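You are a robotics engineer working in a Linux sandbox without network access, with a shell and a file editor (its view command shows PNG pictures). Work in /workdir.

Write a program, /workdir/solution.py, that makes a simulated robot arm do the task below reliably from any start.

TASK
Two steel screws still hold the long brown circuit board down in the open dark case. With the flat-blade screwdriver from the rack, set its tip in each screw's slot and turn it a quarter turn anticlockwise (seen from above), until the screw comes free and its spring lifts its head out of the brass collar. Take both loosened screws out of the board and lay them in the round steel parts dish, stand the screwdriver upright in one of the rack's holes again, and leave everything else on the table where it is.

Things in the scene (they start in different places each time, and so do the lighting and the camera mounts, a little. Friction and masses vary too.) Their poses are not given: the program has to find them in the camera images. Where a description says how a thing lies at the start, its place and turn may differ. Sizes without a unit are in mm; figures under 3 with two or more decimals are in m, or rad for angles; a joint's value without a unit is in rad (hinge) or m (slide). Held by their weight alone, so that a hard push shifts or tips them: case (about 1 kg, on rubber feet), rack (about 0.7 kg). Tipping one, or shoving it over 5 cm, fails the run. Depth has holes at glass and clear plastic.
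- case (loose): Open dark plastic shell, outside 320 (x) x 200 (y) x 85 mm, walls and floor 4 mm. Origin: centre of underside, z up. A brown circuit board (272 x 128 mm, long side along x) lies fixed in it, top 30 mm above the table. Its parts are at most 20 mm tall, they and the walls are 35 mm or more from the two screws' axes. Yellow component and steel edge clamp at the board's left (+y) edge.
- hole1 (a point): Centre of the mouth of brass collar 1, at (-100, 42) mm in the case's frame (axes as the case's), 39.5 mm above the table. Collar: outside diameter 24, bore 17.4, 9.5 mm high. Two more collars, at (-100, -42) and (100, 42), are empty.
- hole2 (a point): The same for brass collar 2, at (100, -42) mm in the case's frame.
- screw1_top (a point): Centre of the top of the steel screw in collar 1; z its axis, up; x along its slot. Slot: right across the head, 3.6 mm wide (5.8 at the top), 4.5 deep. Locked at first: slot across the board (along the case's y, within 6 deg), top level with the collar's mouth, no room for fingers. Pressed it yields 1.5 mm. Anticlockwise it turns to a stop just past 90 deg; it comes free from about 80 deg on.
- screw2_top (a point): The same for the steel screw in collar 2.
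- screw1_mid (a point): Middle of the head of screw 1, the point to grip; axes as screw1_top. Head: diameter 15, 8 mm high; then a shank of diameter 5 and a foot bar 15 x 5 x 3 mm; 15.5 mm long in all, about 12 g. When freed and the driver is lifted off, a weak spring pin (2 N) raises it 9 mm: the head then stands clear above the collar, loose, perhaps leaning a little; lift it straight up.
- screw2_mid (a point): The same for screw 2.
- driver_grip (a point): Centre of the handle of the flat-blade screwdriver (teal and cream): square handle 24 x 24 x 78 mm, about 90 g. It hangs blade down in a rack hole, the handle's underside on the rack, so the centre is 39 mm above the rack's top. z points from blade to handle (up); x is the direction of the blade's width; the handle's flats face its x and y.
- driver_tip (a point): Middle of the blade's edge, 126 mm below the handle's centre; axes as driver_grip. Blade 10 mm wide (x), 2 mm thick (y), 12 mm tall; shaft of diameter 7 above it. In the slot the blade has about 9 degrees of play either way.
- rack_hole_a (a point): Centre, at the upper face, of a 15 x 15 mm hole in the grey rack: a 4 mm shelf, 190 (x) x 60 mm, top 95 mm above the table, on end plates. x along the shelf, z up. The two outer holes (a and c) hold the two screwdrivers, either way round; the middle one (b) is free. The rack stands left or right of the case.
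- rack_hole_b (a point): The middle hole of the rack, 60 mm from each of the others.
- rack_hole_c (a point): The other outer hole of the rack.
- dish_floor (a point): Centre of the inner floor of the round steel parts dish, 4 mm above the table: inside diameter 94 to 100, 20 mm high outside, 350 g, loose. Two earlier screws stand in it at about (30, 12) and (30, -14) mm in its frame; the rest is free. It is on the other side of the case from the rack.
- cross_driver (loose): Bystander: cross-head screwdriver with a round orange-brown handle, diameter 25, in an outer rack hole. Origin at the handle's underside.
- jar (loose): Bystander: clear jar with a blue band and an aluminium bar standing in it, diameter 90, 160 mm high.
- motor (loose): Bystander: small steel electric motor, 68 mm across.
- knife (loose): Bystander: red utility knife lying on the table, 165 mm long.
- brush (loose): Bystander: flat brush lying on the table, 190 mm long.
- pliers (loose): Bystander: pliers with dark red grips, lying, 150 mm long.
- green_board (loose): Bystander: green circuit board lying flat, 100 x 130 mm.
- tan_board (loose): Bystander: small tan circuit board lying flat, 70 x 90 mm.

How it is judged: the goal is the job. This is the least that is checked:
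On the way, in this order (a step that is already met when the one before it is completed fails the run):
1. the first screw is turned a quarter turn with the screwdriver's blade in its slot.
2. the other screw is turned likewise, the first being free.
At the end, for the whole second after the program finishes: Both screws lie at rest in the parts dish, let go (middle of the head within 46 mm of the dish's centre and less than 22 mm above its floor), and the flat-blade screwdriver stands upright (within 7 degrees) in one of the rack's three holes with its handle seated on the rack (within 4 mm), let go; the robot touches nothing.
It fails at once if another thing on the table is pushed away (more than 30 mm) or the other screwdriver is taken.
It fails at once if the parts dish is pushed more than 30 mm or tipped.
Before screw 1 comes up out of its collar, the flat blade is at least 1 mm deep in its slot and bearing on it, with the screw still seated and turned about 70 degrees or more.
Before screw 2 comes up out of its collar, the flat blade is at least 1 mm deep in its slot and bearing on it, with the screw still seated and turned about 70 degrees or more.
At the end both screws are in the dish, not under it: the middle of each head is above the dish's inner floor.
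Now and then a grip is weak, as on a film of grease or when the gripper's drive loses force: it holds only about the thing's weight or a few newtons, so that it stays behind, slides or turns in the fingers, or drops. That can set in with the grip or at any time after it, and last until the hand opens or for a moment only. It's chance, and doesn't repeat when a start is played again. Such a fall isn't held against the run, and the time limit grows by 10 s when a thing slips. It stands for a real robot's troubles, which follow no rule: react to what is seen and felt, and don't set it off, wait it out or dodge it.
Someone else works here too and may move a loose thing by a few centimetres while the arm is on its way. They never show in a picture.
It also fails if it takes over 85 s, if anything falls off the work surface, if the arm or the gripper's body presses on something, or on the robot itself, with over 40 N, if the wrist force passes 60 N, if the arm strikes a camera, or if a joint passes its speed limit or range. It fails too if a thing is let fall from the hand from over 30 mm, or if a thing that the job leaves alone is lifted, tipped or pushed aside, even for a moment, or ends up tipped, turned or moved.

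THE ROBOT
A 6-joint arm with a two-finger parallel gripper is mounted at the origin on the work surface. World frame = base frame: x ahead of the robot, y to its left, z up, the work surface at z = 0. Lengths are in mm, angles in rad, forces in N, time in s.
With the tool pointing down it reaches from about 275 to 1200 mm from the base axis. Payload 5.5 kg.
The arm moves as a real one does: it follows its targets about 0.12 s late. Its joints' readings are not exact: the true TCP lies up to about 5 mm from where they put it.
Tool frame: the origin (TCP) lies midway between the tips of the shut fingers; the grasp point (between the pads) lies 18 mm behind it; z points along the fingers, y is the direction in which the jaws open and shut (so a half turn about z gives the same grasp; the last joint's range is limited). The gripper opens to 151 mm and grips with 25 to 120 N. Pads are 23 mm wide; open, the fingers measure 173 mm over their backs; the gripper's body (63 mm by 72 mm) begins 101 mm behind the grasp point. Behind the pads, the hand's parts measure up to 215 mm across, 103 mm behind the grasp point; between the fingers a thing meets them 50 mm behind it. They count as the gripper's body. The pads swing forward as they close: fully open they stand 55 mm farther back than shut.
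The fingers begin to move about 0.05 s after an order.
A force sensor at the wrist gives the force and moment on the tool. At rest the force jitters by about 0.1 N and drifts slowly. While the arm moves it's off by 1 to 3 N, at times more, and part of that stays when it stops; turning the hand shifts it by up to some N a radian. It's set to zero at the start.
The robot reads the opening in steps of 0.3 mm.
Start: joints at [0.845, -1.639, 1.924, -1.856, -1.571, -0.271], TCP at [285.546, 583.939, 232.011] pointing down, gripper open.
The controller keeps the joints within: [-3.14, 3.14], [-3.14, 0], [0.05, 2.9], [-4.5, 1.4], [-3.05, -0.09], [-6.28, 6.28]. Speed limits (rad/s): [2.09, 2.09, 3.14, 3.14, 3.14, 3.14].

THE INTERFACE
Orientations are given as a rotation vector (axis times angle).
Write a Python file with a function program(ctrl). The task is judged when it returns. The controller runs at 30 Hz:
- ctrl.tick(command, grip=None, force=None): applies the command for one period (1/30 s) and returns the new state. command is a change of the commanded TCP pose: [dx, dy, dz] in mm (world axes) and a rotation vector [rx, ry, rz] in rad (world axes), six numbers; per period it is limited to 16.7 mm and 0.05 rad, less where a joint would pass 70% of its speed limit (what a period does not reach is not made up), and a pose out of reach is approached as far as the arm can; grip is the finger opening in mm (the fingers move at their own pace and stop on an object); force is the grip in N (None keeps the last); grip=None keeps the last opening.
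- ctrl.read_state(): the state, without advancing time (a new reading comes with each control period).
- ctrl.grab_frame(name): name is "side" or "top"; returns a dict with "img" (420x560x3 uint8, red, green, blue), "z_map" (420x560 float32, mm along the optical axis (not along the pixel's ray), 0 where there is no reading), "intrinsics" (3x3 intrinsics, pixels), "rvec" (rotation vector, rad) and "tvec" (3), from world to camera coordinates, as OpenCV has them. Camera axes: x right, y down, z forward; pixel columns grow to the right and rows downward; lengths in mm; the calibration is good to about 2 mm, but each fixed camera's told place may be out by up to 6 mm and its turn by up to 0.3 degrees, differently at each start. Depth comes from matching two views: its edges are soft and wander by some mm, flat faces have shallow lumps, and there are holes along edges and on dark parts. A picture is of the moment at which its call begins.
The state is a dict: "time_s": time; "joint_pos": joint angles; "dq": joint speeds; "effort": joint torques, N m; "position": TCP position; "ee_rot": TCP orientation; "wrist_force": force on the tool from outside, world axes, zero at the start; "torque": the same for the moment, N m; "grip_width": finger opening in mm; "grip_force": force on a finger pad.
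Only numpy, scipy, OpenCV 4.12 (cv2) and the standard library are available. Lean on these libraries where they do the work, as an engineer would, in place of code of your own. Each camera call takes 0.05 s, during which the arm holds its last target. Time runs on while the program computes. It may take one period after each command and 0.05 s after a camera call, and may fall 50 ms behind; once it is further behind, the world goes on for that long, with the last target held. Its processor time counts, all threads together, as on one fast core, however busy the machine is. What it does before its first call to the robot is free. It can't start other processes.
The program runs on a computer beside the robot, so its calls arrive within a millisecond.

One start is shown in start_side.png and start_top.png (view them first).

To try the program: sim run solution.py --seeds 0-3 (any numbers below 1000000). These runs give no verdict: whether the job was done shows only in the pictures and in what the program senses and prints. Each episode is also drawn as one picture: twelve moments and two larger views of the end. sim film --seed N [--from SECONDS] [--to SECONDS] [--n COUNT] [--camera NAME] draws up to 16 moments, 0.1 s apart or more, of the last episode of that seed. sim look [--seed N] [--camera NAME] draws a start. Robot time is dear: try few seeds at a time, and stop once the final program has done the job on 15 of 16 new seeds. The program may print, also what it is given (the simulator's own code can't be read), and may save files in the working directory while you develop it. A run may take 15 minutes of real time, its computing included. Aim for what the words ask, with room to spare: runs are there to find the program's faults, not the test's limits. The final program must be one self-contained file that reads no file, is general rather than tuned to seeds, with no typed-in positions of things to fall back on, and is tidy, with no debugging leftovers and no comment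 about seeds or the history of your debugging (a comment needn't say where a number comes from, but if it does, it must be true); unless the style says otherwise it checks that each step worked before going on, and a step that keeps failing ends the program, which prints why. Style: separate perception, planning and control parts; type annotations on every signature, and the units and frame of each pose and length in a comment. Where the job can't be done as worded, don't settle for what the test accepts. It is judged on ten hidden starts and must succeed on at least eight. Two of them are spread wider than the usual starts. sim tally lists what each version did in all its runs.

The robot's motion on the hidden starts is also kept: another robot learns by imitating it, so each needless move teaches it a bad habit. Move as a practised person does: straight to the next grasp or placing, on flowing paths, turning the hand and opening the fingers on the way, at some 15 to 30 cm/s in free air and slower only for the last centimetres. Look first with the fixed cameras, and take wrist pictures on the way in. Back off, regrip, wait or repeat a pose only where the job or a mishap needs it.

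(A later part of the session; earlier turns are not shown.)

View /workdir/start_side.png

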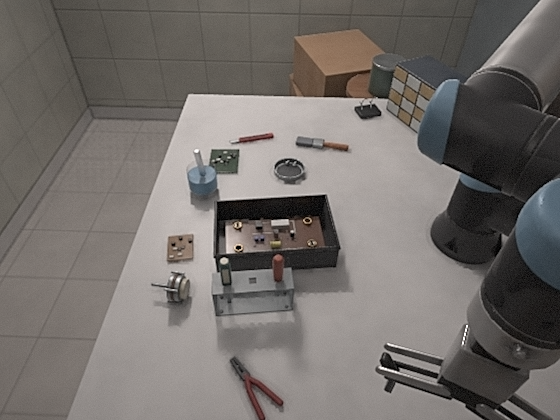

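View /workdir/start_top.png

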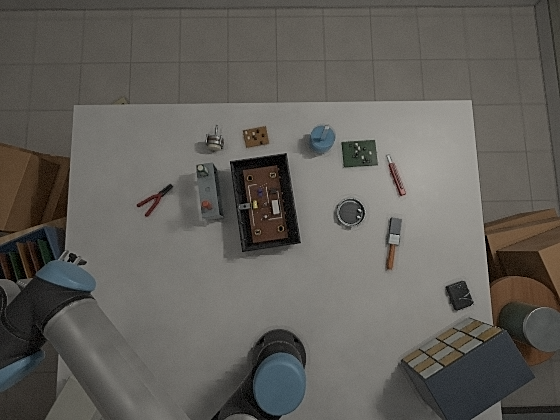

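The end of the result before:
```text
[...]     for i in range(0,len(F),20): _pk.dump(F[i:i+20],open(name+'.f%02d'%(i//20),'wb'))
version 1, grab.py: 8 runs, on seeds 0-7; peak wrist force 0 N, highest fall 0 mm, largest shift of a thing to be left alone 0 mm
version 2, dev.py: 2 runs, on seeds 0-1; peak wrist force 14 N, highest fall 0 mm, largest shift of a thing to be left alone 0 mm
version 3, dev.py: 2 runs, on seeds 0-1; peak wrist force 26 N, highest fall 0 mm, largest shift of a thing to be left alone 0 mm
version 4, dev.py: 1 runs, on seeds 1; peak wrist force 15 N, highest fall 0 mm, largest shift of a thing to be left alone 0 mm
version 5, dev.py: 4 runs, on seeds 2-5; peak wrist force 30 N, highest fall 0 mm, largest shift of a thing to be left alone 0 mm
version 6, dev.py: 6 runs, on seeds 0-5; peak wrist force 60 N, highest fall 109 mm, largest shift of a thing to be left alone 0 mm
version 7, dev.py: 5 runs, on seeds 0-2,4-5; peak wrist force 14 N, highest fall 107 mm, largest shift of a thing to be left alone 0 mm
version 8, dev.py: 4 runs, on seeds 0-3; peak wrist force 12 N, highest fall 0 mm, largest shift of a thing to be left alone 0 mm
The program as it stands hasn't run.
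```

```bash
cd /workdir && cat -n p2_rest.py | sed -n '744,845p'; cat ed.py; cat f3.py; cat fin.py
```

```text
   744	
   745	    def turn_screw(self) -> None:
   746	        """Turn anticlockwise under a steady press, following the screw's own axis."""
   747	        arm = self.arm
   748	        end_yaw, seated_z = arm.goal[3] + TURN, self.tip()[2]
   749	        arm.move(arm.goal + [0, 0, 0, TURN, 0])
   750	        while arm.time_left > 0.05:
   751	            self.comply(float(np.clip(0.6 * (PRESS_FORCE - arm.wrench[2]), -4, 4)))
   752	            LOG('turn', np.degrees(end_yaw - arm.pose[3]), self.tip()[2], arm.wrench[2], arm.side_force(110), arm.wrench[5] * 1000)
   753	            if arm.grip_is_weak or self.tip()[2] < seated_z - 1.5:
   754	                arm.halt()
   755	                self.regrip()
   756	                self.hold.tip[2] += self.tip()[2] - seated_z
   757	                arm.move(np.r_[arm.goal[:3], end_yaw, 0.0])
   758	            elif self.tip()[2] > IN_SLOT_Z + 1:
   759	                raise Mishap("the blade rode out of the slot")
   760	            elif arm.wrench[5] < -0.15:            # N m: the screw is at its stop
   761	                LOG('STOP', np.degrees(end_yaw - arm.pose[3]))
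   762	                arm.halt()
   763	
   764	    def regrip(self) -> None:
   765	        """Take a fresh grip while the screwdriver stands on its tip."""
   766	        arm = self.arm
   767	        print(f"{arm.state['time_s']:.1f} s: the grip gave way, taking hold again")
   768	        arm.open(31)
   769	        arm.wait(0.1)
   770	        arm.open(0)
   771	        arm.wait(0.27)
   772	        if arm.grip_is_weak:
   773	            raise Mishap("the grip on the screwdriver stays weak")
   774	
   775	    def measure_hold(self, side: View, swing: float) -> Hold | None:
   776	        """How the screwdriver lies in the fingers, if within `swing` rad of what is believed."""
   777	        pose = self.arm.pose
   778	        tool, tcp = orientation(pose), pose[:3] + self.scene.offset
   779	        expected = tcp + tool.apply(self.hold.tip - self.hold.shaft)
   780	        found = find_leaning_handle(side, expected, pose[3], self.hold.tilt - pose[4], swing)
   781	        if found is None:
   782	            return None
   783	        hold = Hold(tool.inv().apply(found[0] - tcp), found[1] + pose[4])
   784	        return Hold(hold.tip + hold.shaft, hold.tilt)
   785	
   786	    def return_driver(self) -> None:
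   787	        """Hang the screwdriver in its hole and open the fingers round it."""
   788	        arm, scene = self.arm, self.scene
   789	        overshoot = 4.0                            # mm past the expected seat to feel for it
   790	        if self.tip_in_hole():
   791	            arm.run()
   792	            arm.tare()
   793	        else:
   794	            if self.hold_known:
   795	                self.bring_over_hole()
   796	            else:
   797	                self.straighten_over_hole()
   798	                overshoot = 14.0
   799	            self.needs_firm_grip = False
   800	            self.enter_hole()
   801	            arm.move(at_height(arm.goal, self.tip_pose(scene.hole, TIP_Z_IN_RACK + 6 + overshoot, 0.0)[2]), 130)
   802	            if arm.run(RAMP, lambda: arm.wrench[2] > 8):
   803	                raise Mishap("the screwdriver caught on the way into the rack")
   804	        seat = self.tip_pose(scene.hole, TIP_Z_IN_RACK, 0.0)[2]
   805	        arm.move(at_height(arm.goal, min(seat + 2, arm.goal[2])), 25)
   806	        touched = arm.run(RAMP, lambda: arm.wrench[2] > 4) or self.lower_until_touch(seat - overshoot, 10, 2.5)
   807	        LOG('RACKED', touched, self.tip()[2], arm.wrench)
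   808	        self.hold, self.driver_in_rack = None, True
   809	        arm.open(46)
   810	        arm.wait(0.17)
   811	
   812	    def bring_over_hole(self) -> None:
   813	        """Carry the screwdriver to just above its hole, a flat of the handle towards the camera."""
   814	        arm, scene = self.arm, self.scene
   815	        turn = nearest_yaw(scene.rack.yaw + np.pi / 2, arm.goal[3] - 0.7) - scene.rack.yaw
   816	
   817	        def over(z: float) -> Array:
   818	            return self.tip_pose(scene.hole, z, scene.rack.yaw + turn)
   819	
   820	        self.travel(lambda: over(SHELF_Z + 25), self.watch_rack_and_case, ("side", "top"))
   821	        self.check_freed()
   822	        arm.move(over(SHELF_Z + 4), 60)
   823	        arm.run(arm.time_left - 0.1)
   824	        scene.update_rack(self.look("side"))
   825	        arm.shift(over(SHELF_Z + 4) - arm.goal)
   826	
   827	    def straighten_over_hole(self) -> None:
   828	        """The same after a slip: measure how it lies in the fingers and lean the hand to suit."""
   829	        arm, scene = self.arm, self.scene
   830	
   831	        def yaws() -> list[float]:
   832	            found = aslant_yaws(scene.hole, scene.cameras["side"].centre, arm.goal[3], self.hold,
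   833	                                scene.obstacles(False))
   834	            if not found:
   835	                raise Failure("there is no room at the rack to lean the hand as the screwdriver needs")
   836	            return found
   837	
   838	        def measure(swing: float) -> bool:
   839	            arm.run()
   840	            arm.wait(0.1)
   841	            hold = self.measure_hold(self.look("side"), swing)
   842	            LOG('HOLD', None if hold is None else (hold.tip, np.degrees(hold.tilt)))
   843	            if hold is not None:
   844	                self.hold, self.tip_offset = hold, scene.offset[:2].copy()
   845	            return hold is not None
class Ed:
    def __init__(s,p): s.p=p; s.s=open(p).read()
    def r(s,a,b):
        assert s.s.count(a)==1,(s.s.count(a),a); s.s=s.s.replace(a,b)
    def cut(s,a,b,new):
        assert s.s.count(a)==1,(s.s.count(a),a)
        i=s.s.index(a);j=s.s.index(b,i) if b else len(s.s);s.s=s.s[:i]+new+s.s[j:]
    def w(s): open(s.p,'w').write(s.s)
_J=[None];_init=Job.__init__
def _i(self,c): _J[0]=self;_init(self,c)
Job.__init__=_i
_st={}
def _once(k,c):
    if k not in _st and c: _st[k]=1;LOG('INJECT',k);return True
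def _weak(g,j,grease):
    if _st.get('weak'):
        if g is not None and g>25: _st['weak']=False;return g
        return _st['weak']
    return g
def _mv(p,d,a): return Place(p.xy+np.array(d),p.yaw+a)
_tick=_Rec.tick
def _t(s,c,g=None,f=None):
    st=_tick(s,c,g,f)
    if _st.get('weak') and _st.get('grease') and st['grip_width']>12: st=dict(st,grip_force=70.)
    return st
_Rec.tick=_t
def _FAULT(s,g,f):
    j=_J[0]
    if not hasattr(j,'laid'): return g,f
    key=int(abs(s.F[0][2]['tvec'][1])*1000)%100000
    _PLAN[key](j,j.scene,j.arm)
    return _weak(g,j,0),f
def _turning(j,a,sc,i,ang): return j.hold is not None and j.tip()[2]<36 and norm(j.tip()[:2]-sc.screw(i))<5 and a.pose[3]>sc.case.yaw-np.pi/2+ang
def _p0(j,sc,a):   # drive loss in the turn, then on the way back
    if _once('w1',_turning(j,a,sc,0,.6)): _st['weak']=23.8
    if _once('w2',j.hold is not None and all(sc.standing) and j.tip()[2]>110): _st['weak']=23.8
def _p1(j,sc,a):   # grease in the turn; things moved late
    if _once('w1',_turning(j,a,sc,1,.5)): _st['weak']=23.85;_st['grease']=1
    if _once('rack',norm(a.position[:2]-sc.hole)<150): sc.rack=_mv(sc.rack,[25,-25],.1)
    if _once('case',j.hold is not None and norm(a.position[:2]-sc.screw(0))<120): sc.case=_mv(sc.case,[-25,25],-.08)
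    if _once('dish',j.holds_screw and norm(a.position[:2]-sc.dish.xy)<100): sc.dish=_mv(sc.dish,[25,25],0)
def _p2(j,sc,a):   # moved rack on return, case before pick
    if _once('rack',all(sc.standing) and norm(a.position[:2]-sc.hole)<150): sc.rack=_mv(sc.rack,[25,-25],.1)
    if _once('case',all(sc.standing) and j.hold is None and norm(a.position[:2]-sc.screw(0))<150): sc.case=_mv(sc.case,[-25,25],-.08)
    if _once('case2',len(j.laid)==1 and norm(a.position[:2]-sc.screw(1))<100): sc.case=_mv(sc.case,[30,10],.05)
    if _once('g',j.hold is not None and j.tip()[2]>100): _st['weak']=23.85;_st['grease']=1
def _p3(j,sc,a):   # crosswise blade
    if _once('x',True):
        global nearest_yaw
        _n=nearest_yaw
        def ny(y,c,p=np.pi):
            import sys
            if sys._getframe(1).f_code.co_name=='fetch_driver' and _once('xx',True): return _n(y+np.pi/2,c,p)
            return _n(y,c,p)
        nearest_yaw=ny
_PLAN={48351:_p0,50281:_p1,41388:_p2,27185:_p3}
_run=Job.run
def _r(self):
    if int(abs(self.arm.ctrl.F[0][2]['tvec'][1])*1000)%100000==27185: _p3(0,0,0)
    _run(self)
Job.run=_r
from sol import *
import sys
T=[]
for nm in sys.argv[1:]:
  S,F=load(nm);sc=Scene(F[0][2],F[1][2]);w=sc.view('side',F[-1][2]);w0=sc.first_side
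  sc.update_dish(w);sc.update_rack(w);sc.update_case(w)
  def crop(v,p,n,m):
    u=v.camera.project(p);d=norm(p-v.camera.centre)/1100;return cv2.resize(cv2.getRectSubPix(v.colour.astype(np.uint8),(int(n/d),int(m/d)),(float(u[0]),float(u[1]))),(230,230*m//n),interpolation=cv2.INTER_CUBIC)
  a=np.vstack([crop(w0,np.r_[sc.dish.xy,10],46,36),crop(w,np.r_[sc.dish.xy,10],46,36),crop(w,np.r_[sc.rack.xy,110],90,70),crop(w,np.r_[sc.case.xy,40],110,60)])
  cv2.putText(a,nm,(2,14),0,.5,(255,0,0));T.append(a)
while len(T)%8: T.append(T[0]*0)
cv2.imwrite('pics/a.png',(np.vstack([np.hstack(T[i:i+8]) for i in range(0,len(T),8)])[...,::-1]*1.25).clip(0,255).astype(np.uint8))
```

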